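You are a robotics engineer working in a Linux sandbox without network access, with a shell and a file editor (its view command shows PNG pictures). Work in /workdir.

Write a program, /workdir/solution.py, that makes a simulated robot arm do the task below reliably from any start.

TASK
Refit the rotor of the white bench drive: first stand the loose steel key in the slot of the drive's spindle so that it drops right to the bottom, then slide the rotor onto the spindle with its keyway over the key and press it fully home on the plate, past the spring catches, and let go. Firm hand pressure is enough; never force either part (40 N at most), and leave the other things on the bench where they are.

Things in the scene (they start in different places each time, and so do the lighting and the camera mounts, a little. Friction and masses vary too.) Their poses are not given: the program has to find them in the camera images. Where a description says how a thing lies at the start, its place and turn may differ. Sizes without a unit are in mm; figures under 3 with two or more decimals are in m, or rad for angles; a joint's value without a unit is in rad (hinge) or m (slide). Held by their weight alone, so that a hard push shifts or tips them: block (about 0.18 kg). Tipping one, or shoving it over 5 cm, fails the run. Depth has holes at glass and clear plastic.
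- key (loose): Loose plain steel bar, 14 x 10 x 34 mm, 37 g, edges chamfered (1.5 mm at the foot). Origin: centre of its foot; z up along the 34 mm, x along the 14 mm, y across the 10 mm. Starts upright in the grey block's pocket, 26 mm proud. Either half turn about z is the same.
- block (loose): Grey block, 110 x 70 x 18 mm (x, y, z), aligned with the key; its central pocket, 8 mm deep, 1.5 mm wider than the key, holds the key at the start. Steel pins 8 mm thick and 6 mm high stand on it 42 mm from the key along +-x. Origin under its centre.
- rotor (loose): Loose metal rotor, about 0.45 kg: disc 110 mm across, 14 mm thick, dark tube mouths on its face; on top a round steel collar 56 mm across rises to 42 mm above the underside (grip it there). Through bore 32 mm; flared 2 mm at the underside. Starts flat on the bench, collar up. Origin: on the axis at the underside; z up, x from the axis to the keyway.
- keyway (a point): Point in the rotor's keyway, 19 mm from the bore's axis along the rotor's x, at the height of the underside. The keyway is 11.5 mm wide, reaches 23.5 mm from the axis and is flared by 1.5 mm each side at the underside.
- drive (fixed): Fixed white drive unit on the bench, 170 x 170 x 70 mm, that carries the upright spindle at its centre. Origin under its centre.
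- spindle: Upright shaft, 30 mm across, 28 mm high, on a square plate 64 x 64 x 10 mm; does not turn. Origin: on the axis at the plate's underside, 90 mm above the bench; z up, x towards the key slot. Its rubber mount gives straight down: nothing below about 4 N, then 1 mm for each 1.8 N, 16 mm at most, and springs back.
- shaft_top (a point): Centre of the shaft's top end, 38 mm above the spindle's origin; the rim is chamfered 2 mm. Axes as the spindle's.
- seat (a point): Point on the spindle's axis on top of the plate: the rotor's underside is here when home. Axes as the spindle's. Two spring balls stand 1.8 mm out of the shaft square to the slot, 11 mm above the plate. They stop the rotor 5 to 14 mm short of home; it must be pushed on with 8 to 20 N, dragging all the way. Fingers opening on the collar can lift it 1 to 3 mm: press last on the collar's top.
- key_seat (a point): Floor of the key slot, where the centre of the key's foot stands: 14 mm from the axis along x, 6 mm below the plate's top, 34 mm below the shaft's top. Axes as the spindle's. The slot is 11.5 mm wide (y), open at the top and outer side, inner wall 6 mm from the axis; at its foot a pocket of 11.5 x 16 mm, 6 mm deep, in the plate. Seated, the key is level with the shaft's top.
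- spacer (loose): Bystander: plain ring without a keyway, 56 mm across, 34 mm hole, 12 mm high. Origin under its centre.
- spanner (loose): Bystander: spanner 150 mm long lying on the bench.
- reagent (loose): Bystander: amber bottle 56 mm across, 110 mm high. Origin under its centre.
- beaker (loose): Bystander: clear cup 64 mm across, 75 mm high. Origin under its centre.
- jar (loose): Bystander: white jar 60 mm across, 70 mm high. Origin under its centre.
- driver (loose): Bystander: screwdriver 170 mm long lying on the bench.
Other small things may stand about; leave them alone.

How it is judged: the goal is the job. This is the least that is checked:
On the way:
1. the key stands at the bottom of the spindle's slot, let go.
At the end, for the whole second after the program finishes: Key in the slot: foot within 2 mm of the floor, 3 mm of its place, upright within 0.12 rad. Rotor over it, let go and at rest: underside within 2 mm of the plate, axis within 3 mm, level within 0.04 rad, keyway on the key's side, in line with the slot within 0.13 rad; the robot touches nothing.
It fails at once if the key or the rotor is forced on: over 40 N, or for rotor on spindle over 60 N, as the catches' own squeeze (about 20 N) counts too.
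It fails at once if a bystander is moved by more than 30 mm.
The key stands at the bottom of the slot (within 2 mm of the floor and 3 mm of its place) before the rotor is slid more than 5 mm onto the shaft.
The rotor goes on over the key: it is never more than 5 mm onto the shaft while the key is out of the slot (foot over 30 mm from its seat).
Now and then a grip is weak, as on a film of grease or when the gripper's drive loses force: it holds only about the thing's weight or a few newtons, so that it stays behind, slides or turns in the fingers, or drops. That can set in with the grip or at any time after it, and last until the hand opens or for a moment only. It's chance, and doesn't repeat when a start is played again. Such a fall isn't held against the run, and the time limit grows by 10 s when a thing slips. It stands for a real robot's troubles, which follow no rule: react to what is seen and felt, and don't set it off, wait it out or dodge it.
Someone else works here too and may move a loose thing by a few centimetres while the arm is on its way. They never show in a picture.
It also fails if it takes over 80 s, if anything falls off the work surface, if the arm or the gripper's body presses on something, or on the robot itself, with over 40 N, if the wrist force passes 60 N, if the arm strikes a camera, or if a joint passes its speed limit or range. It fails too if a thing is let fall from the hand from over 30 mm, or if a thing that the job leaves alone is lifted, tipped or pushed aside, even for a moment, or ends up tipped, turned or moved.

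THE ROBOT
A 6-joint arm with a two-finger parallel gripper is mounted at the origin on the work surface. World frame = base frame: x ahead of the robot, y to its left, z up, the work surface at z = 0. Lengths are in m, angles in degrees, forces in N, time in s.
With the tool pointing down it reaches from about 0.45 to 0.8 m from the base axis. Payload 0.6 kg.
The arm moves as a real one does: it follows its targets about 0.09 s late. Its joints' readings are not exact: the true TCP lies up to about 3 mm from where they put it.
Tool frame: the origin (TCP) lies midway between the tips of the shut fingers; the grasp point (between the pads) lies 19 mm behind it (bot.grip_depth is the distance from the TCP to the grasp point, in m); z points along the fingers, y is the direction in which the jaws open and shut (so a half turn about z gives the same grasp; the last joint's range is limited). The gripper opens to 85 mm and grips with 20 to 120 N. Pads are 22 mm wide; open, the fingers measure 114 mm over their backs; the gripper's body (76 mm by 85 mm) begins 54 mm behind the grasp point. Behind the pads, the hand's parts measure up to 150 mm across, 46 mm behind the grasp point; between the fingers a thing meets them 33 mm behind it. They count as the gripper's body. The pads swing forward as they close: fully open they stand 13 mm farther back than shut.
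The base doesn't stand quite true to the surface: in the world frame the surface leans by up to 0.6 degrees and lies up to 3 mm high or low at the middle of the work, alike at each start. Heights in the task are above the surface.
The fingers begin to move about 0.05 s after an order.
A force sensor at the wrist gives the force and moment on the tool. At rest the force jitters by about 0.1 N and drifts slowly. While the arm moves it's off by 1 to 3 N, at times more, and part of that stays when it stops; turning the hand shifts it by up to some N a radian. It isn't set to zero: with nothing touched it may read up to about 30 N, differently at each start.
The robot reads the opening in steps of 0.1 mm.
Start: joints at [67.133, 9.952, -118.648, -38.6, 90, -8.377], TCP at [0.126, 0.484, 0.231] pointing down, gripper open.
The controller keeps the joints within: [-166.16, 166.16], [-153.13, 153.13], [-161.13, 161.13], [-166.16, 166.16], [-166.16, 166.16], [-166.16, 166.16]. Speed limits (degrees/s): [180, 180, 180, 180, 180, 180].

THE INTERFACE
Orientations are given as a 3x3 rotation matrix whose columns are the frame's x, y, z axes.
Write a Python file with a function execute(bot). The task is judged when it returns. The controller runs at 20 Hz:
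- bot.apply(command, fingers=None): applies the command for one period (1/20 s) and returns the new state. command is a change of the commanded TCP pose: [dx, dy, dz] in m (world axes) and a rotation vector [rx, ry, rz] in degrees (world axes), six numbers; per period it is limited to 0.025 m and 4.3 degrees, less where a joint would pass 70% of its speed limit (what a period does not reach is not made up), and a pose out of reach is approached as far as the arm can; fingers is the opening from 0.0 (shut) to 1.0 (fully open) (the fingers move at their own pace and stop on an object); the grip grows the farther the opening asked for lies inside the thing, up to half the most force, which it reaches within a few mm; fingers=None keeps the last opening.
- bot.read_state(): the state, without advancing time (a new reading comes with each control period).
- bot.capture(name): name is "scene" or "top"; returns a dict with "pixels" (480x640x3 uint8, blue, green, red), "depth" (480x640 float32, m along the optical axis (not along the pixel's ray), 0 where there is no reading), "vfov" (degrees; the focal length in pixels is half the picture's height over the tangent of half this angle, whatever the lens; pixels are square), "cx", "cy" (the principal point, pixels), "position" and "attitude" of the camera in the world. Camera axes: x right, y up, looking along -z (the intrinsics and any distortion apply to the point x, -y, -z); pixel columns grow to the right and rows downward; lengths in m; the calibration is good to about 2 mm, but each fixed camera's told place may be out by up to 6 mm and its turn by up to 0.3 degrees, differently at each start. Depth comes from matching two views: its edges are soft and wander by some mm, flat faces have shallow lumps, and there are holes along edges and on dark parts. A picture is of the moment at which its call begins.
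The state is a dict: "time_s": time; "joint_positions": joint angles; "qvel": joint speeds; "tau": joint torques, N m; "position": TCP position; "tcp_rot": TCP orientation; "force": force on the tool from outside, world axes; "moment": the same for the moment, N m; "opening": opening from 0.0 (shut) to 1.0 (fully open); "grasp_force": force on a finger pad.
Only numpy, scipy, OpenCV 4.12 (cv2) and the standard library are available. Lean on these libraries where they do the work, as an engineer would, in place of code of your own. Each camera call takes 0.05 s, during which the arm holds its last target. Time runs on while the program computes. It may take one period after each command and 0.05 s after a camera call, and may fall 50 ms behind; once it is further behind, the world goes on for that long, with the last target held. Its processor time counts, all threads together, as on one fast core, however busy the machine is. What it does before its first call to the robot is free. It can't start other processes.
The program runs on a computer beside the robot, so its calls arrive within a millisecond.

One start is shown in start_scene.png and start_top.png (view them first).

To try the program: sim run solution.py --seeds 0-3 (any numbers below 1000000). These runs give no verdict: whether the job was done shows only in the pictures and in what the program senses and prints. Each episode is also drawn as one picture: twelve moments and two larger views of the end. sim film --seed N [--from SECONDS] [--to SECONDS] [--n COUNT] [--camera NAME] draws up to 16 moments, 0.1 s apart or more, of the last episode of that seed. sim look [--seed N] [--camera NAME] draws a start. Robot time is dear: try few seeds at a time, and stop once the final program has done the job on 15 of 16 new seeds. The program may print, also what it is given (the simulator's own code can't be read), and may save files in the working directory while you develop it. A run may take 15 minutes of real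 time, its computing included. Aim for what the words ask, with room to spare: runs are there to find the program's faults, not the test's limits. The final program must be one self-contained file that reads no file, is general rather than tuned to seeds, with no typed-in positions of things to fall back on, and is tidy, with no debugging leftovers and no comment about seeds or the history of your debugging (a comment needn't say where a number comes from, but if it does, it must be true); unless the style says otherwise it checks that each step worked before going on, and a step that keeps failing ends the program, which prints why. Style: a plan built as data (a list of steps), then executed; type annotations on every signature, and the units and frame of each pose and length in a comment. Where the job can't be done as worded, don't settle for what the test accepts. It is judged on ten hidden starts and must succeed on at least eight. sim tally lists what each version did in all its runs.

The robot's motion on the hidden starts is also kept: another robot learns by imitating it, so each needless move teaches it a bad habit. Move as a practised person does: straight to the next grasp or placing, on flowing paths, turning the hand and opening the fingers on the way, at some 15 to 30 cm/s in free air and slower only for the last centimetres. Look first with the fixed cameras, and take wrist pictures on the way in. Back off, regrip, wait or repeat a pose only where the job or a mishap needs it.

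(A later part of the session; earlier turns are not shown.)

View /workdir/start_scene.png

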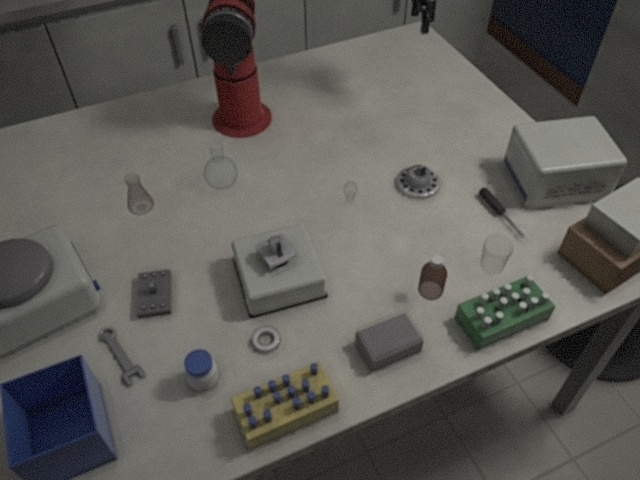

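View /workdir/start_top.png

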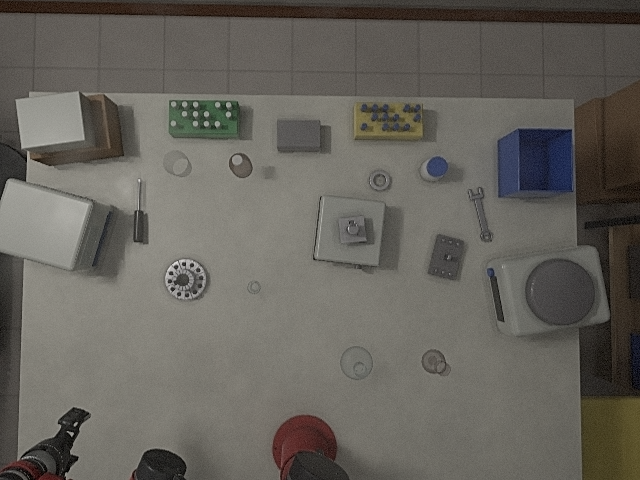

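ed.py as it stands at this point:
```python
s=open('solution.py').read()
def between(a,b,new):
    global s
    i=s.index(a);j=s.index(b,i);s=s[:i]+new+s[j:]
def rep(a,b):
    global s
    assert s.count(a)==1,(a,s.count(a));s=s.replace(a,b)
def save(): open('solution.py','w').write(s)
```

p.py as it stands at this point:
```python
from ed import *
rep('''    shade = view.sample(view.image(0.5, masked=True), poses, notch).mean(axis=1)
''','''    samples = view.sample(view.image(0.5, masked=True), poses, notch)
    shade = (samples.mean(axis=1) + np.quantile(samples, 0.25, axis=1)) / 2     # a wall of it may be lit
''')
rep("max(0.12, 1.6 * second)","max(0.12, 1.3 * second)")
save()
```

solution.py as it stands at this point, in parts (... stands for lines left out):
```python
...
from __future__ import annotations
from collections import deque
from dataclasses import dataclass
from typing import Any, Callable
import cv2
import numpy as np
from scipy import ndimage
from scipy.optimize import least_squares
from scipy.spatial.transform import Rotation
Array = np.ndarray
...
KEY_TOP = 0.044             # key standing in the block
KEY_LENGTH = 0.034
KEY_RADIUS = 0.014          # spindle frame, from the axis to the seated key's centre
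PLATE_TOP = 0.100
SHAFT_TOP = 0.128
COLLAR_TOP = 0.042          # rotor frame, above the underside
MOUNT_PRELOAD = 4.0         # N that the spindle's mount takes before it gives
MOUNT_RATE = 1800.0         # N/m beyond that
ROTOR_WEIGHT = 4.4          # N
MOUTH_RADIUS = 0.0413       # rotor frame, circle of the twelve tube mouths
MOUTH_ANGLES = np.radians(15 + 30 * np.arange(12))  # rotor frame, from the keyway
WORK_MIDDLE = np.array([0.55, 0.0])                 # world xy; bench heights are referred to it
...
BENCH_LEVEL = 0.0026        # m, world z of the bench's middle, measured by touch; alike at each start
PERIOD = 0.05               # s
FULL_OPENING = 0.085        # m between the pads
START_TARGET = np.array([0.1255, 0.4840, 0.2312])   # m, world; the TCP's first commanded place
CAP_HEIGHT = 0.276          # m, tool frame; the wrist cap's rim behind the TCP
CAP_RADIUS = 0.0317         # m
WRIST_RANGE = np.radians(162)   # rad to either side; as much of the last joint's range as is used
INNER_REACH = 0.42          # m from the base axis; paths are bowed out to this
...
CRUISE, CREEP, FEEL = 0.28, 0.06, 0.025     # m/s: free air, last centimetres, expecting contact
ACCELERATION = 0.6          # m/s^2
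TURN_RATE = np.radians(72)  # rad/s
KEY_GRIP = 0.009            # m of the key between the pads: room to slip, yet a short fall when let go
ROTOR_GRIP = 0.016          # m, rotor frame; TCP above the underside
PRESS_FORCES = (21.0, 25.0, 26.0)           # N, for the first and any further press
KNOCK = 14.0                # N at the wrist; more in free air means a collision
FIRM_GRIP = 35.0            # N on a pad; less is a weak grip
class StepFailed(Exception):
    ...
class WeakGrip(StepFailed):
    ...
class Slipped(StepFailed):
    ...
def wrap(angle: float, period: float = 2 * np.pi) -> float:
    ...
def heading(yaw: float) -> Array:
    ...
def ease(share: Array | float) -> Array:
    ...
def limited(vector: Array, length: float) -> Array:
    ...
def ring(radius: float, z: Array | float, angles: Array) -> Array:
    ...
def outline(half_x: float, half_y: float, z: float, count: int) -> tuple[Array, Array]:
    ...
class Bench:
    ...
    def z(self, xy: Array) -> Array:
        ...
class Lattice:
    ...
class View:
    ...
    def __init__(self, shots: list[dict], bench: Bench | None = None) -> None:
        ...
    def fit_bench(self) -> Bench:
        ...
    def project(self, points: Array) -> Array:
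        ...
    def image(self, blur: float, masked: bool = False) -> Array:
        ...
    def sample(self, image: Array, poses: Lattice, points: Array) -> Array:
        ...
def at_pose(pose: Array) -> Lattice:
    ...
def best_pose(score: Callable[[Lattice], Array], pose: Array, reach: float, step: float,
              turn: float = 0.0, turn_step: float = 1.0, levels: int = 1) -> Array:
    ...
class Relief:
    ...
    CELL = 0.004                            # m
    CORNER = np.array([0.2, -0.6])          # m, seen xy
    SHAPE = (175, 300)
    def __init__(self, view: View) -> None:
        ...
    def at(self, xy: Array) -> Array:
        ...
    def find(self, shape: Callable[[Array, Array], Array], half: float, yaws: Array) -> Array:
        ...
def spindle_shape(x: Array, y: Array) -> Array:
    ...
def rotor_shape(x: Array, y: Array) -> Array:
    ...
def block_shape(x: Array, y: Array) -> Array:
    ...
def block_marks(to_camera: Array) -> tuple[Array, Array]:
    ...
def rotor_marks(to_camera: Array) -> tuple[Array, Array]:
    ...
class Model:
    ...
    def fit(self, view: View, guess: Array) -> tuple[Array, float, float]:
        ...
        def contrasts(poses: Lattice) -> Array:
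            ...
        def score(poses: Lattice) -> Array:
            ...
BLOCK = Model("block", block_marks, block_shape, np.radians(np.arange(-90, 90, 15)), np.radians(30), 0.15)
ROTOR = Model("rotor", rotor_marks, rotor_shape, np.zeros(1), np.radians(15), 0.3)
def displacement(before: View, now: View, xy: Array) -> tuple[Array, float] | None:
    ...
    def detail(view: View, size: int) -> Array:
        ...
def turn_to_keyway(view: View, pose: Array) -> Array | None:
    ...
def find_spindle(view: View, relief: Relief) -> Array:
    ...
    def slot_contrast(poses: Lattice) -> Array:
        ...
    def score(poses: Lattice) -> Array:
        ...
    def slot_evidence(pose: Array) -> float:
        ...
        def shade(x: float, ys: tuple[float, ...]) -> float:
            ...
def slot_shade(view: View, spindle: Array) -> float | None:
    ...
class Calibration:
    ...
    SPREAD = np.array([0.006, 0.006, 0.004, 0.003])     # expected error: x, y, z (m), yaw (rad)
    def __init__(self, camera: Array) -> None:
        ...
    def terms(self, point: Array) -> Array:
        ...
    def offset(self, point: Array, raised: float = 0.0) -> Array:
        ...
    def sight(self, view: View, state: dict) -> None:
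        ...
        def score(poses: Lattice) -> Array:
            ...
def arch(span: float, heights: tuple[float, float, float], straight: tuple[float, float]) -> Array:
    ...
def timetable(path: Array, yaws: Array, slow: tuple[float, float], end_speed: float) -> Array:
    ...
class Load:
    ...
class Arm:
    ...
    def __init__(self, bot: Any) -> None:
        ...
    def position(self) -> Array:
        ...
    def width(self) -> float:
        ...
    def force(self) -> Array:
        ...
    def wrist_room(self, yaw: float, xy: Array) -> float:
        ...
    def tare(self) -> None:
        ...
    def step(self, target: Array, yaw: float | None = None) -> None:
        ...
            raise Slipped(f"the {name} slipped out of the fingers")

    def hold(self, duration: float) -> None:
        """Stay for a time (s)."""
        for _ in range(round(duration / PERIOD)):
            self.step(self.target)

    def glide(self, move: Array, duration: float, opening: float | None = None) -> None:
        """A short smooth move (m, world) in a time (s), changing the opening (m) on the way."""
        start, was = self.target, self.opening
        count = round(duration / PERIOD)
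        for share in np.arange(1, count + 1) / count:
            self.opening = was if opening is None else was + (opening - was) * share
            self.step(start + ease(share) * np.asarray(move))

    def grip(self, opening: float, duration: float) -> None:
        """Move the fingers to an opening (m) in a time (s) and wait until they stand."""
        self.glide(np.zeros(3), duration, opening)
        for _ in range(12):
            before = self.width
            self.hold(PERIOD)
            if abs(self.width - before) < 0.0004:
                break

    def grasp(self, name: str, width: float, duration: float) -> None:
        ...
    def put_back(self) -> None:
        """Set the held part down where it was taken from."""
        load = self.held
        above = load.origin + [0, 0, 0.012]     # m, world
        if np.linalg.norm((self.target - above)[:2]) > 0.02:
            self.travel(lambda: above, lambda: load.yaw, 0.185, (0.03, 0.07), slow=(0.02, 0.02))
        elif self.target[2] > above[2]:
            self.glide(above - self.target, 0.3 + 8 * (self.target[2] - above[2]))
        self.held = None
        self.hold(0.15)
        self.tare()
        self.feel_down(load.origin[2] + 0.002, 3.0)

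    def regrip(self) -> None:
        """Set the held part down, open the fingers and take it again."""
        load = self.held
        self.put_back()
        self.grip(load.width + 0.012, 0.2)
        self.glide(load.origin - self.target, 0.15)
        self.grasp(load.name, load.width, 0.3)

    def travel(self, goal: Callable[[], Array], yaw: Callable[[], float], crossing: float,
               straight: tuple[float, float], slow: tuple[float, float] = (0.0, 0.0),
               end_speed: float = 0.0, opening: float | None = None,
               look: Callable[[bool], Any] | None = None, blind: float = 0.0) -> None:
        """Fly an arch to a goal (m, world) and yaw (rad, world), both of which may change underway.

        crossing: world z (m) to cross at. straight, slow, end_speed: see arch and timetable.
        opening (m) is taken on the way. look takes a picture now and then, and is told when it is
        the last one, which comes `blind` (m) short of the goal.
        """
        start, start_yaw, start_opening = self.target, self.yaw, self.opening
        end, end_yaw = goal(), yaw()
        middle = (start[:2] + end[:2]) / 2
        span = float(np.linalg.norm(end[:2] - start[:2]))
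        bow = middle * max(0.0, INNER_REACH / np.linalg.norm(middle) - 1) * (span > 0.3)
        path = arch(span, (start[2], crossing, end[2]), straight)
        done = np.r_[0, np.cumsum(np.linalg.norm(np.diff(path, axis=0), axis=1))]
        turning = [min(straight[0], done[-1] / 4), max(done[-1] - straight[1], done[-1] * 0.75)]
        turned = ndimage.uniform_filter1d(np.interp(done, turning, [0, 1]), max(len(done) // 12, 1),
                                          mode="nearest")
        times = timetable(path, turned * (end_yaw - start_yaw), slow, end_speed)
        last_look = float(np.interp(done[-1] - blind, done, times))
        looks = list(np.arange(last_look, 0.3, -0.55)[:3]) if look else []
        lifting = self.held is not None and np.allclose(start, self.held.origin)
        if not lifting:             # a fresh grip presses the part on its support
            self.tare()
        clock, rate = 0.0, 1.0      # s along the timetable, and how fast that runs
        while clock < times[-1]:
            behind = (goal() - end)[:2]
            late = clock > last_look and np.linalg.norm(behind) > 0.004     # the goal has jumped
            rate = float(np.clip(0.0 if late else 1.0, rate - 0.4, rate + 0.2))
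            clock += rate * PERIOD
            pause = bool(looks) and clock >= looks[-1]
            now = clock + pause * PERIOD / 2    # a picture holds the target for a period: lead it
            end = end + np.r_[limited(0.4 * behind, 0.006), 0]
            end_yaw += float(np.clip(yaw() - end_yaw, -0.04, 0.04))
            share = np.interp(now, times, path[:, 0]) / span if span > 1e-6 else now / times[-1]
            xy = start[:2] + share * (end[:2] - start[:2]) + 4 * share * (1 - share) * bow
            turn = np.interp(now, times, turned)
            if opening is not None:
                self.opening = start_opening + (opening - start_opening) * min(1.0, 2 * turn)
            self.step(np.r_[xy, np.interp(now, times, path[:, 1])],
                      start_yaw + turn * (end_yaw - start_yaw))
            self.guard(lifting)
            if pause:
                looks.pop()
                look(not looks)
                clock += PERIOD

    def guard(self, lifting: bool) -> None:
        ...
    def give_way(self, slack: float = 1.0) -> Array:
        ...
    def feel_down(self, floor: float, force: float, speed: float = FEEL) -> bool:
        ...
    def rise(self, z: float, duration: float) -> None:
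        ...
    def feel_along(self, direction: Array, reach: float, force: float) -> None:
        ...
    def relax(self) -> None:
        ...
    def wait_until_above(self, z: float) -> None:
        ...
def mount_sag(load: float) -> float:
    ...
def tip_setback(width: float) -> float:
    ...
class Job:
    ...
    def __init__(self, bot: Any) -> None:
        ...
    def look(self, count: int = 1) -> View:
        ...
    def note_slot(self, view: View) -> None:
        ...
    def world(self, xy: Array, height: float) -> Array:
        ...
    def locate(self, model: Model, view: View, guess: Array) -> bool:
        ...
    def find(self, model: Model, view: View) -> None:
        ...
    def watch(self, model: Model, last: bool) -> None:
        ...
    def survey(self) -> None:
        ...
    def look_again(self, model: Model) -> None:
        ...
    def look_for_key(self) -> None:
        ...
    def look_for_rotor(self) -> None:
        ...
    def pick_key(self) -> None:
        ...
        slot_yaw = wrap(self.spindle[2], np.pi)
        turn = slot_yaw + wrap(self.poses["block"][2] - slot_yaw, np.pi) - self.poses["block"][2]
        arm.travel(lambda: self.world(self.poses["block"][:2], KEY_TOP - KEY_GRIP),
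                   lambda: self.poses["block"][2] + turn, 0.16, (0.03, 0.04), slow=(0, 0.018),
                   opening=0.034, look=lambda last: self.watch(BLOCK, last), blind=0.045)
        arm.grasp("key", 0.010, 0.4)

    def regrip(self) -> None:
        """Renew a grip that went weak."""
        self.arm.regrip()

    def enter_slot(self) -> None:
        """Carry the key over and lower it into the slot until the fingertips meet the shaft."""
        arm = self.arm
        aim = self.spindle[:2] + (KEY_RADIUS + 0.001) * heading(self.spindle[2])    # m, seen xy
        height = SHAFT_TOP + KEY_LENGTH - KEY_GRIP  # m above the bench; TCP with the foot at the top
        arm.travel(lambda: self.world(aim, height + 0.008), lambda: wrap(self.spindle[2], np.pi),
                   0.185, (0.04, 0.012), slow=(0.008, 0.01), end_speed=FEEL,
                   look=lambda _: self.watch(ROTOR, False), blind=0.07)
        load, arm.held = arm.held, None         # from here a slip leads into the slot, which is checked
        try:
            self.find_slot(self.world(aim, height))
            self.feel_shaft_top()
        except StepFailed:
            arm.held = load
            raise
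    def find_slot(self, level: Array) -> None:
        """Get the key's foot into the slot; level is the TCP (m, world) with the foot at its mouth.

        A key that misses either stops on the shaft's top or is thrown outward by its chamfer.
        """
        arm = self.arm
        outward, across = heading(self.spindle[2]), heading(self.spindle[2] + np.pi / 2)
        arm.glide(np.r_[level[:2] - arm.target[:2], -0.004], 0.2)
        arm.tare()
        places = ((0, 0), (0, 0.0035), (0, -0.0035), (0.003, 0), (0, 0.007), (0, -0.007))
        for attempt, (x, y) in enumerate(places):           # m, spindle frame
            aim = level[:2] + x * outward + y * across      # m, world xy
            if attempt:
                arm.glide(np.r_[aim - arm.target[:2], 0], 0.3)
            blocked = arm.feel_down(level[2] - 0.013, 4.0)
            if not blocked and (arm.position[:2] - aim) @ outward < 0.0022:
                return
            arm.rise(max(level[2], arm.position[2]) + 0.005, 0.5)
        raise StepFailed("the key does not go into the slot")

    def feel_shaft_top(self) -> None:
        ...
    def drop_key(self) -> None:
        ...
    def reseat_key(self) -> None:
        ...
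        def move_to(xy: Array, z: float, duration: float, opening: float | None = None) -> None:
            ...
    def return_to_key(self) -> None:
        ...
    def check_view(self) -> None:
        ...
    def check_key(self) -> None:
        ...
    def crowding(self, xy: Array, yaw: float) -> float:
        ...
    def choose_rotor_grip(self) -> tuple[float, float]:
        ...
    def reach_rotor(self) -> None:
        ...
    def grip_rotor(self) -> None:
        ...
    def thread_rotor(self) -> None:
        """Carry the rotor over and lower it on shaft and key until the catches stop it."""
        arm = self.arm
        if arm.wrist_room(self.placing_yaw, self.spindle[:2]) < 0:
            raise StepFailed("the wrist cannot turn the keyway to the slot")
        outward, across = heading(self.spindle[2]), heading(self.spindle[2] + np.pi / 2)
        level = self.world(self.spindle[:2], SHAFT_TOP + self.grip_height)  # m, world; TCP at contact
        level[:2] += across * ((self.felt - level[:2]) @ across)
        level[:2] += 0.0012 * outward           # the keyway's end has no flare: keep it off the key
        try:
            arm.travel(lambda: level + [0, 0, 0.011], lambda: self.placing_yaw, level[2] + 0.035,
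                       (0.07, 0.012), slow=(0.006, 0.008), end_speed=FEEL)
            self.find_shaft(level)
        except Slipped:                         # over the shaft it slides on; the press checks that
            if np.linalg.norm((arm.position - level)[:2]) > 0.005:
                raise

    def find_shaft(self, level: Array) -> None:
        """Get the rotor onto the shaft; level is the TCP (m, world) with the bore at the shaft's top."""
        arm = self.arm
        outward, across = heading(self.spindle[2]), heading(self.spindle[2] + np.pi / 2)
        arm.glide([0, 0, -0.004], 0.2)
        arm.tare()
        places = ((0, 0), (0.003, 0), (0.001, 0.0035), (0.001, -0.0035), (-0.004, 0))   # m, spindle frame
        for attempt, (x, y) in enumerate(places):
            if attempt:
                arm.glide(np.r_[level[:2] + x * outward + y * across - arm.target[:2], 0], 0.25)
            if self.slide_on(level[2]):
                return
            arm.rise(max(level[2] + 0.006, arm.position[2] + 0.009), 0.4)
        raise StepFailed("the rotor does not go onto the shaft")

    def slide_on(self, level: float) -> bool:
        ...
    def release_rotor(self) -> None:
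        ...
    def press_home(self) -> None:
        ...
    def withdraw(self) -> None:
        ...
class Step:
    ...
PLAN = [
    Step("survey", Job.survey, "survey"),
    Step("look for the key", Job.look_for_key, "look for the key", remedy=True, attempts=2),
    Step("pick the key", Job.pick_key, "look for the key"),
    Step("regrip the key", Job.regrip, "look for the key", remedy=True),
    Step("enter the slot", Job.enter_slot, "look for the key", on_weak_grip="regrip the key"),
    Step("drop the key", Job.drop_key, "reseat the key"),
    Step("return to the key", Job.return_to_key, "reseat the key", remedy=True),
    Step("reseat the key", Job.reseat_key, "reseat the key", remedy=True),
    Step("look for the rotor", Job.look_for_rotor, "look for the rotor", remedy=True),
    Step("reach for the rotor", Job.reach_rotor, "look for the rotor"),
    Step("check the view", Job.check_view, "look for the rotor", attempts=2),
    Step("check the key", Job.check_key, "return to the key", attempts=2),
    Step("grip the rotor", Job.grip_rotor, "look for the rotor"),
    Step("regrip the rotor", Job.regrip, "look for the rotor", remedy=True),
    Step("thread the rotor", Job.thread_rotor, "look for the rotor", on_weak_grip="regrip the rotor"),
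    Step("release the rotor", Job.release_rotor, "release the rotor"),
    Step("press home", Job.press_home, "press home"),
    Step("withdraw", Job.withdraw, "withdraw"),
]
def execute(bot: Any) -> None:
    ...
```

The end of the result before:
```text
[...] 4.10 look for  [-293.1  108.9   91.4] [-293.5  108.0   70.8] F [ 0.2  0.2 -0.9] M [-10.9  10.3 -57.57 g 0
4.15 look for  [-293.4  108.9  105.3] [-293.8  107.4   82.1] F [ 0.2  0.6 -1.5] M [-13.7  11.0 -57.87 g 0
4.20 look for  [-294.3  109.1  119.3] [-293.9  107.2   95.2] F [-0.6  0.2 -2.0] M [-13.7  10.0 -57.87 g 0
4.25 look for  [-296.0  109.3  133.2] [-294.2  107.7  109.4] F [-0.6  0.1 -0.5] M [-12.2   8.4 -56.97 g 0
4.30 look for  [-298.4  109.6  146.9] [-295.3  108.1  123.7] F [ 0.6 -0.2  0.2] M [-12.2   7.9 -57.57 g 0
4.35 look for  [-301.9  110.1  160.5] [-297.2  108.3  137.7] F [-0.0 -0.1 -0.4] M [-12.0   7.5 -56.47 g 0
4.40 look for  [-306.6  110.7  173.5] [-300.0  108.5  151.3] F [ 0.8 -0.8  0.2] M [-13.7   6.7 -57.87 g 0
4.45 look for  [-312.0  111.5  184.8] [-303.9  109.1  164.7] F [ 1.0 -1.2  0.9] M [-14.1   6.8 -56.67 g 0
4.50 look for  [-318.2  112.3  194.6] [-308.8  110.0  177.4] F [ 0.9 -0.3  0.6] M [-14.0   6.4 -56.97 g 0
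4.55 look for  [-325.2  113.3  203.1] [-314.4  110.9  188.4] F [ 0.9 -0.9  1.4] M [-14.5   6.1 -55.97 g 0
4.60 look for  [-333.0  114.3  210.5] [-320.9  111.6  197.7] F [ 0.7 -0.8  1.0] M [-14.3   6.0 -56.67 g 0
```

```bash
cd /workdir && cat > p.py <<'E'
from ed import *
rep('''        self.held = None
        self.hold(0.15)
        self.tare()
''','''        self.hold(0.15)
        self.held = None
        self.tare()
''')
between("    def regrip(self) -> None:\n        \"\"\"Set the held","    def travel(",'''    def regrip(self) -> None:
        """Set the held part down, open the fingers and take it again.

        A part that has hardly risen is let go at once, before the fingertips are drawn off it.
        """
        load = self.held
        if self.position[2] > load.origin[2] + 0.004:
            self.put_back()
        self.held, self.opening = None, load.width + 0.012
        self.step(load.origin)
        self.hold(0.3)
        self.grasp(load.name, load.width, 0.3)

''')
rep('''        outward, across = heading(self.spindle[2]), heading(self.spindle[2] + np.pi / 2)
        arm.glide([0, 0, -0.004], 0.2)
        arm.tare()
        places = ((0, 0), (0.003, 0), (0.001, 0.0035), (0.001, -0.0035), (-0.004, 0))   # m, spindle frame
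''','''        along, across = heading(arm.yaw), heading(arm.yaw + np.pi / 2)
        arm.glide([0, 0, -0.004], 0.2)
        arm.tare()
        # m, tool x and y; first along the pads, as gripping does not centre the rotor that way
        places = ((0, 0), (0.004, 0), (-0.004, 0), (0, 0.004), (0, -0.004), (0.007, 0), (-0.007, 0))
''')
rep("level[:2] + x * outward + y * across - arm.target[:2], 0], 0.25)","level[:2] + x * along + y * across - arm.target[:2], 0], 0.25)")
save()
E
python3 p.py; awk 'length>108' solution.py
python3 - <<'E'
t=open('devtail.txt').read()
t=t.replace("    try: _exec(B)","""    og=Arm.guard;n={}
    def gd(a,l):
        tag='%05d'%(int(B.shots[0][2]['position'][0]*1e7)%100000)
        if l:
            k=a.held.name;n[k]=n.get(k,0)+1
            if tag=='70882' and k=='key' and n[k] in(1,12): a.opening=.0102 if n[k]==1 else .0097
            if tag=='70882' and k=='rotor' and n[k]==1: a.opening=.0559
            if tag=='27551' and k=='key' and n[k]==2: a.opening=.0097
        og(a,l)
    Arm.guard=gd
    try: _exec(B)""")
open('inj.py','w').write(open('solution.py').read()+t)
E
sim run inj.py --seeds 600,604
```

```text
seed 600: ran (26.67 s, 0.07 s of it while the program computed)
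  peaks (forces smoothed over 0.04 s; joint_speed as a share of its limit): {'wrist_N': 22.45, 'joint_speed': 0.5}
  printed:
     0.00 survey             p[124.9 482.5 227.3] yaw75 F[0. 0. 0.] w85.0 g0 off[0. 0. 0. 0.] lift2.6
     4.92 pick the key       p[ 541.9 -338.9   39.1] yaw-30 F[0.2 0.3 1.1] w7.4 g60 off[-7.1  1.5  5.   0.1] lift2.6
     5.08 enter the slot     p[ 541.4 -338.5   39.9] yaw-30 F[-0.3  0.2 -0.8] w10.0 g0 off[-7.1  1.5  5.   0.1] lift2.6
    enter the slot: the grip on the key went weak on lifting
     5.78 regrip the key     p[ 541.7 -338.7   39. ] yaw-30 F[-0.1  0.1 -0.6] w7.4 g60 off[-7.1  1.5  5.   0.1] lift2.6
     6.33 enter the slot     p[ 540.4 -337.2   92.7] yaw-27 F[ 0.3  0.8 -0.4] w9.6 g8 off[-7.1  1.5  5.   0.1] lift2.6
    enter the slot: the grip on the key went weak on lifting
     8.47 regrip the key     p[ 542.  -339.1   39.2] yaw-27 F[-0.3  0.2  1.6] w7.4 g60 off[-7.1  1.5  5.   0.1] lift2.6
    12.22 enter the slot     p[ 579.5 -114.4  132.8] yaw-4 F[-0.1  0.   0.7] w7.4 g60 off[-7.1  1.6  4.8  0.4] lift2.9
    13.43 drop the key       p[ 579.9 -115.   132. ] yaw-4 F[-0.2  0.   0.6] w1.0 g0 off[-7.1  1.6  4.8  0.4] lift2.9
    15.93 reach for the rotor p[456.4 169.   19.6] yaw-18 F[ 0.2  0.  -1. ] w78.0 g0 off[-7.1  1.6  4.8  0.4] lift2.9
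    15.93 check the view     p[456.4 169.   19.6] yaw-18 F[ 0.2  0.  -1. ] w78.0 g0 off[-7.1  1.6  4.8  0.4] lift2.9
    15.93 check the key      p[456.4 169.   19.6] yaw-18 F[ 0.2  0.  -1. ] w78.0 g0 off[-7.1  1.6  4.8  0.4] lift2.9
    16.43 grip the rotor     p[457.7 169.2  19.6] yaw-18 F[-0.8  0.3  4.6] w53.8 g65 off[-7.1  1.6  4.8  0.4] lift2.9
    16.57 thread the rotor   p[455.6 168.5  19.2] yaw-18 F[-0.2  0.1 -1.5] w55.8 g0 off[-7.1  1.6  4.8  0.4] lift2.9
    thread the rotor: the grip on the rotor went weak on lifting
    17.27 regrip the rotor   p[457.1 168.6  19.1] yaw-18 F[-0.2  0.   2.3] w53.8 g65 off[-7.1  1.6  4.8  0.4] lift2.9
          slide True shift 4.9 -2.4 depth 18.8 shade -0.54 [0.02 0.08]
    21.62 thread the rotor   p[ 570.8 -117.2  128.4] yaw131 F[-4.1  0.1  7.1] w53.8 g65 off[-7.1  1.6  4.8  0.4] lift2.9
    22.68 release the rotor  p[ 570.7 -117.3  163.7] yaw131 F[-0.  -0.1  0.1] w44.3 g0 off[-7.1  1.6  4.8  0.4] lift2.9
          short -0.4 at 26.2 N
    24.27 press home         p[ 571.5 -117.9  130.9] yaw131 F[-2.5  1.  21.8] w38.1 g11 off[-7.1  1.6  4.8  0.4] lift2.9
    25.27 withdraw           p[ 570.8 -117.2  184. ] yaw131 F[ 0.   0.7 -0.1] w38.1 g0 off[-7.1  1.6  4.8  0.4] lift2.9
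    The key is seated and the rotor is home.
    WEAK [] [] 0
    tag 70882
seed 604: ran (24.47 s, 0.07 s of it while the program computed)
  peaks (forces smoothed over 0.04 s; joint_speed as a share of its limit): {'wrist_N': 22.33, 'joint_speed': 0.38}; upsets: ['rotor was moved 19 mm at 11.8 s']
  printed:
     0.00 survey             p[124.9 482.5 227.3] yaw75 F[0. 0. 0.] w85.0 g0 off[0. 0. 0. 0.] lift2.6
     4.62 pick the key       p[ 463.9 -268.2   38.2] yaw21 F[ 0.1 -0.2  0.9] w7.4 g60 off[ 0.   1.1 -2.5  0.9] lift2.6
     4.83 enter the slot     p[ 462.8 -267.3   40.8] yaw21 F[ 0.1  0.3 -1.2] w9.6 g8 off[ 0.   1.1 -2.5  0.9] lift2.6
    enter the slot: the grip on the key went weak on lifting
     5.53 regrip the key     p[ 463.5 -267.6   37.6] yaw21 F[-0.5  0.4  0. ] w7.6 g60 off[ 0.   1.1 -2.5  0.9] lift2.6
     9.43 enter the slot     p[509.   -2.3 132.5] yaw-8 F[ 0.1 -1.4  0.1] w7.6 g60 off[-0.1 -0.1  1.   1.2] lift3.2
    10.62 drop the key       p[509.7  -3.3 131.8] yaw-8 F[ 0.1 -0.3  0.3] w1.0 g0 off[-0.1 -0.1  1.   1.2] lift3.2
    13.43 reach for the rotor p[569.  276.9  18.6] yaw-8 F[-0.1  0.  -0.4] w78.0 g0 off[-0.5  1.8 -4.8  3.1] lift3.2
    13.43 check the view     p[569.  276.9  18.6] yaw-8 F[-0.1  0.  -0.4] w78.0 g0 off[-0.5  1.8 -4.8  3.1] lift3.2
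    13.43 check the key      p[569.  276.9  18.6] yaw-8 F[-0.1  0.  -0.4] w78.0 g0 off[-0.5  1.8 -4.8  3.1] lift3.2
    13.93 grip the rotor     p[570.8 278.   19.8] yaw-8 F[0.2 1.1 3.6] w53.8 g65 off[-0.5  1.8 -4.8  3.1] lift3.2
          slide False shift 1.8 -0.0 depth 2.0 shade -0.26 [-0.01 -0.01]
          slide True shift -0.7 0.2 depth 18.4 shade -0.26 [-0.01 -0.01]
    19.48 thread the rotor   p[492.5  -2.6 128.4] yaw-143 F[-3.1  0.6  7.4] w53.8 g65 off[-0.5  1.8 -4.8  3.1] lift3.2
    20.52 release the rotor  p[492.2  -2.7 163.5] yaw-143 F[ 0.3  0.2 -0. ] w44.3 g0 off[-0.5  1.8 -4.8  3.1] lift3.2
          short -1.2 at 26.6 N
    22.07 press home         p[493.5  -2.9 129.5] yaw-143 F[-2.4 -0.  22.2] w38.1 g11 off[-0.5  1.8 -4.8  3.1] lift3.2
    23.07 withdraw           p[492.2  -2.5 182.9] yaw-143 F[ 0.2  0.8 -0.2] w38.1 g0 off[-0.5  1.8 -4.8  3.1] lift3.2
    The key is seated and the rotor is home.
    WEAK [] [] 0
    tag 27551
seed 600 drawn, picture: /workdir/pics/film_244_600.png
seed 604 drawn, picture: /workdir/pics/film_244_604.png
2 run
```

```bash
cd /workdir && cat > p.py <<'E'
from ed import *
between("    def glide(","    def grip(self",'''    def glide(self, move: Array, duration: float, opening: float | None = None, turn: float = 0.0) -> None:
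        """A short smooth move (m, world) and turn (rad) in a time (s), taking an opening (m) on the way."""
        start, yaw, was = self.target, self.yaw, self.opening
        count = round(duration / PERIOD)
        for share in np.arange(1, count + 1) / count:
            self.opening = was if opening is None else was + (opening - was) * share
            self.step(start + ease(share) * np.asarray(move), yaw + ease(share) * turn)

''')
rep("0.3 + 8 * (self.target[2] - above[2]))","0.3 + 8 * (self.target[2] - above[2]), turn=load.yaw - self.yaw)")
save()
E
python3 p.py; awk 'length>108' solution.py; sim run solution.py --seeds 700-707 | grep -v drawn
```

```text
seed 700: ran (22.91 s, 0.11 s of it while the program computed)
  peaks (forces smoothed over 0.04 s; joint_speed as a share of its limit): {'wrist_N': 21.56, 'joint_speed': 0.54}; upsets: ['rotor was moved 31 mm at 1.0 s']
  printed:
    The key is seated and the rotor is home.
seed 701: ran (20.39 s, 0.09 s of it while the program computed)
  peaks (forces smoothed over 0.04 s; joint_speed as a share of its limit): {'wrist_N': 22.1, 'joint_speed': 0.54}; upsets: ['rotor was moved 23 mm at 9.4 s']
  printed:
    The key is seated and the rotor is home.
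seed 702: ran (22.04 s, 0.09 s of it while the program computed)
  peaks (forces smoothed over 0.04 s; joint_speed as a share of its limit): {'wrist_N': 21.17, 'joint_speed': 0.51}
  printed:
    The key is seated and the rotor is home.
seed 703: ran (20.79 s, 0.09 s of it while the program computed)
  peaks (forces smoothed over 0.04 s; joint_speed as a share of its limit): {'wrist_N': 22.0, 'joint_speed': 0.38}
  printed:
    The key is seated and the rotor is home.
seed 704: ran (21.87 s, 0.07 s of it while the program computed)
  peaks (forces smoothed over 0.04 s; joint_speed as a share of its limit): {'wrist_N': 21.27, 'joint_speed': 0.55}; upsets: ['rotor was moved 15 mm at 1.6 s']
  printed:
    The key is seated and the rotor is home.
seed 705: ran (20.37 s, 0.07 s of it while the program computed)
  peaks (forces smoothed over 0.04 s; joint_speed as a share of its limit): {'wrist_N': 21.88, 'joint_speed': 0.5}; upsets: ['rotor was moved 32 mm at 5.7 s']
  printed:
    The key is seated and the rotor is home.
seed 706: ran (21.07 s, 0.07 s of it while the program computed)
  peaks (forces smoothed over 0.04 s; joint_speed as a share of its limit): {'wrist_N': 21.72, 'joint_speed': 0.53}
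  printed:
    The key is seated and the rotor is home.
seed 707: ran (20.49 s, 0.09 s of it while the program computed)
  peaks (forces smoothed over 0.04 s; joint_speed as a share of its limit): {'wrist_N': 21.37, 'joint_speed': 0.37}
  printed:
    The key is seated and the rotor is home.
8 run
```

```bash
cd /workdir && sim run solution.py --seeds 708-715 | grep -v drawn; python3 - <<'E'
import glob,cv2,os,numpy as np
L=[cv2.imread(max(glob.glob(f'pics/film_*_{s}.png'),key=os.path.getmtime))[775:1025,770:1070] for s in range(700,716)]
cv2.imwrite('va.png',cv2.resize(np.vstack([np.hstack(L[i:i+4]) for i in range(0,16,4)]),None,fx=1.4,fy=1.4,interpolation=cv2.INTER_CUBIC))
E
sim tally | tail -22
```

View /workdir/va.png

```text
seed 708: ran (21.36 s, 0.11 s of it while the program computed)
  peaks (forces smoothed over 0.04 s; joint_speed as a share of its limit): {'wrist_N': 20.72, 'joint_speed': 0.51}
  printed:
    The key is seated and the rotor is home.
seed 709: ran (22.8 s, 0.1 s of it while the program computed)
  peaks (forces smoothed over 0.04 s; joint_speed as a share of its limit): {'wrist_N': 21.13, 'joint_speed': 0.56}; upsets: ['rotor was moved 29 mm at 11.6 s']
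  printed:
    The key is seated and the rotor is home.
seed 710: ran (26.16 s, 0.11 s of it while the program computed)
  peaks (forces smoothed over 0.04 s; joint_speed as a share of its limit): {'wrist_N': 22.01, 'joint_speed': 0.52}
  printed:
    enter the slot: the grip on the key went weak on lifting
    thread the rotor: the grip on the rotor went weak on lifting
    regrip the rotor: the rotor slipped out of the fingers
    The key is seated and the rotor is home.
seed 711: ran (22.99 s, 0.09 s of it while the program computed)
  peaks (forces smoothed over 0.04 s; joint_speed as a share of its limit): {'wrist_N': 21.37, 'joint_speed': 0.52}; upsets: ['rotor was moved 17 mm at 11.4 s']
  printed:
    The key is seated and the rotor is home.
seed 712: ran (20.18 s, 0.08 s of it while the program computed)
  peaks (forces smoothed over 0.04 s; joint_speed as a share of its limit): {'wrist_N': 21.67, 'joint_speed': 0.27}; upsets: ['rotor was moved 18 mm at 9.8 s']
  printed:
    The key is seated and the rotor is home.
seed 713: ran (21.43 s, 0.08 s of it while the program computed)
  peaks (forces smoothed over 0.04 s; joint_speed as a share of its limit): {'wrist_N': 21.63, 'joint_speed': 0.44}; upsets: ['rotor was moved 25 mm at 9.9 s']
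  printed:
    The key is seated and the rotor is home.
seed 714: ran (22.64 s, 0.09 s of it while the program computed)
  peaks (forces smoothed over 0.04 s; joint_speed as a share of its limit): {'wrist_N': 21.25, 'joint_speed': 0.36}
  printed:
    The key is seated and the rotor is home.
seed 715: ran (22.12 s, 0.07 s of it while the program computed)
  peaks (forces smoothed over 0.04 s; joint_speed as a share of its limit): {'wrist_N': 21.51, 'joint_speed': 0.47}; upsets: ['rotor was moved 33 mm at 10.8 s']
  printed:
    The key is seated and the rotor is home.
8 run
versions 1-15: 201 runs
version 16, inj.py: 1 runs, on seeds 207; peak wrist force 22 N, highest fall 7 mm, largest shift of a thing to be left alone 0 mm
version 17, dev.py: 3 runs, on seeds 14-15,207; peak wrist force 22 N, highest fall 3 mm, largest shift of a thing to be left alone 0 mm
version 18, solution.py: 8 runs, on seeds 300-307; peak wrist force 23 N, highest fall 3 mm, largest shift of a thing to be left alone 1 mm
version 19, dev.py: 1 runs, on seeds 303; peak wrist force 6 N, highest fall 0 mm, largest shift of a thing to be left alone 0 mm
version 20, dev.py: 2 runs, on seeds 303,305; peak wrist force 22 N, highest fall 2 mm, largest shift of a thing to be left alone 0 mm
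version 21, solution.py: 8 runs, on seeds 400-407; peak wrist force 22 N, highest fall 3 mm, largest shift of a thing to be left alone 1 mm
version 22, solution.py: 8 runs, on seeds 500-507; peak wrist force 22 N, highest fall 12 mm, largest shift of a thing to be left alone 219 mm
version 23, solution.py: 8 runs, on seeds 600-607; peak wrist force 22 N, highest fall 4 mm, largest shift of a thing to be left alone 14 mm
version 24, dev.py: 1 runs, on seeds 604; peak wrist force 22 N, highest fall 3 mm, largest shift of a thing to be left alone 1 mm
version 25, dev.py: 1 runs, on seeds 600; peak wrist force 6 N, highest fall 4 mm, largest shift of a thing to be left alone 0 mm
version 26, inj.py: 2 runs, on seeds 600,604; peak wrist force 22 N, highest fall 3 mm, largest shift of a thing to be left alone 1 mm
version 27, solution.py as it stands: 16 runs, on seeds 700-715; peak wrist force 22 N, highest fall 6 mm, largest shift of a thing to be left alone 2 mm
```

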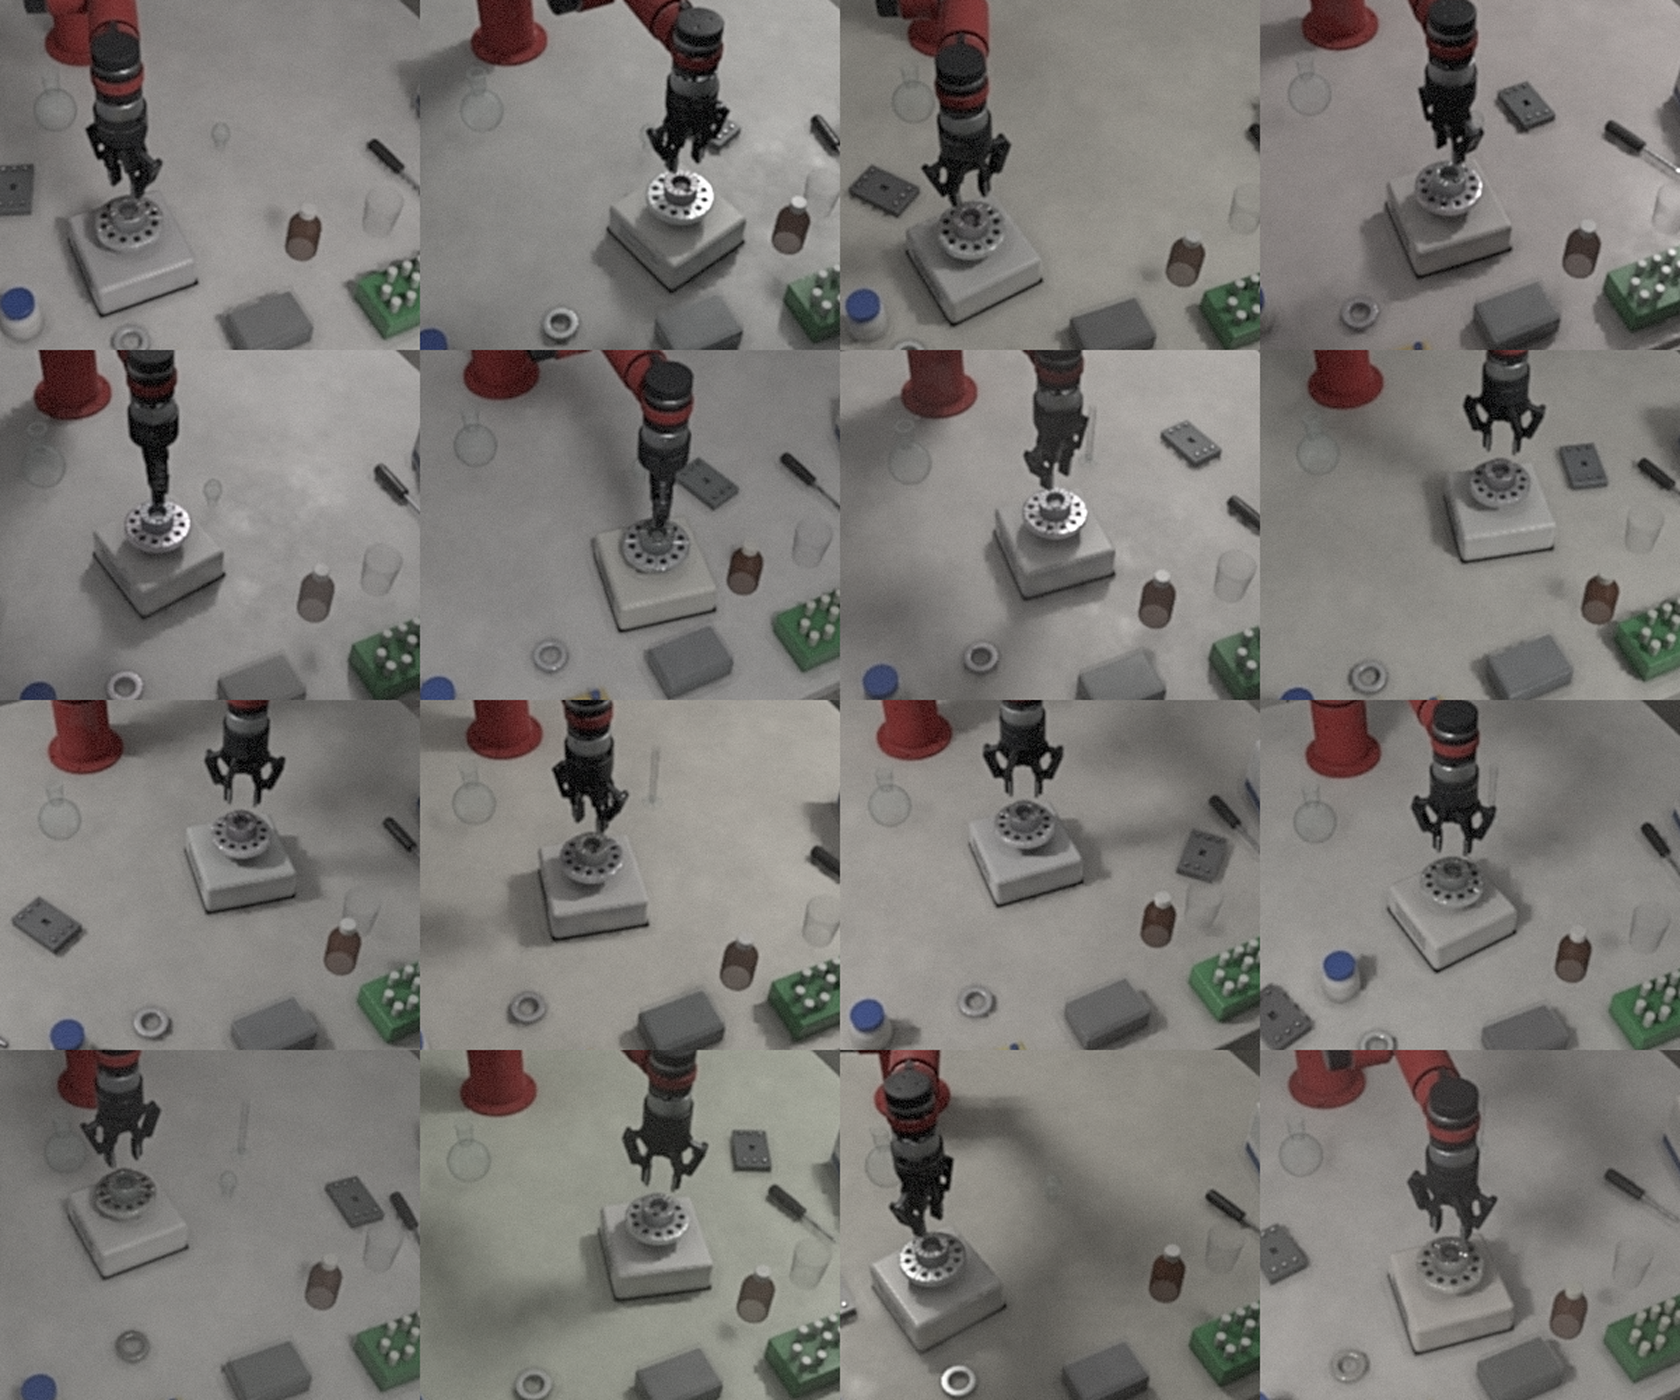

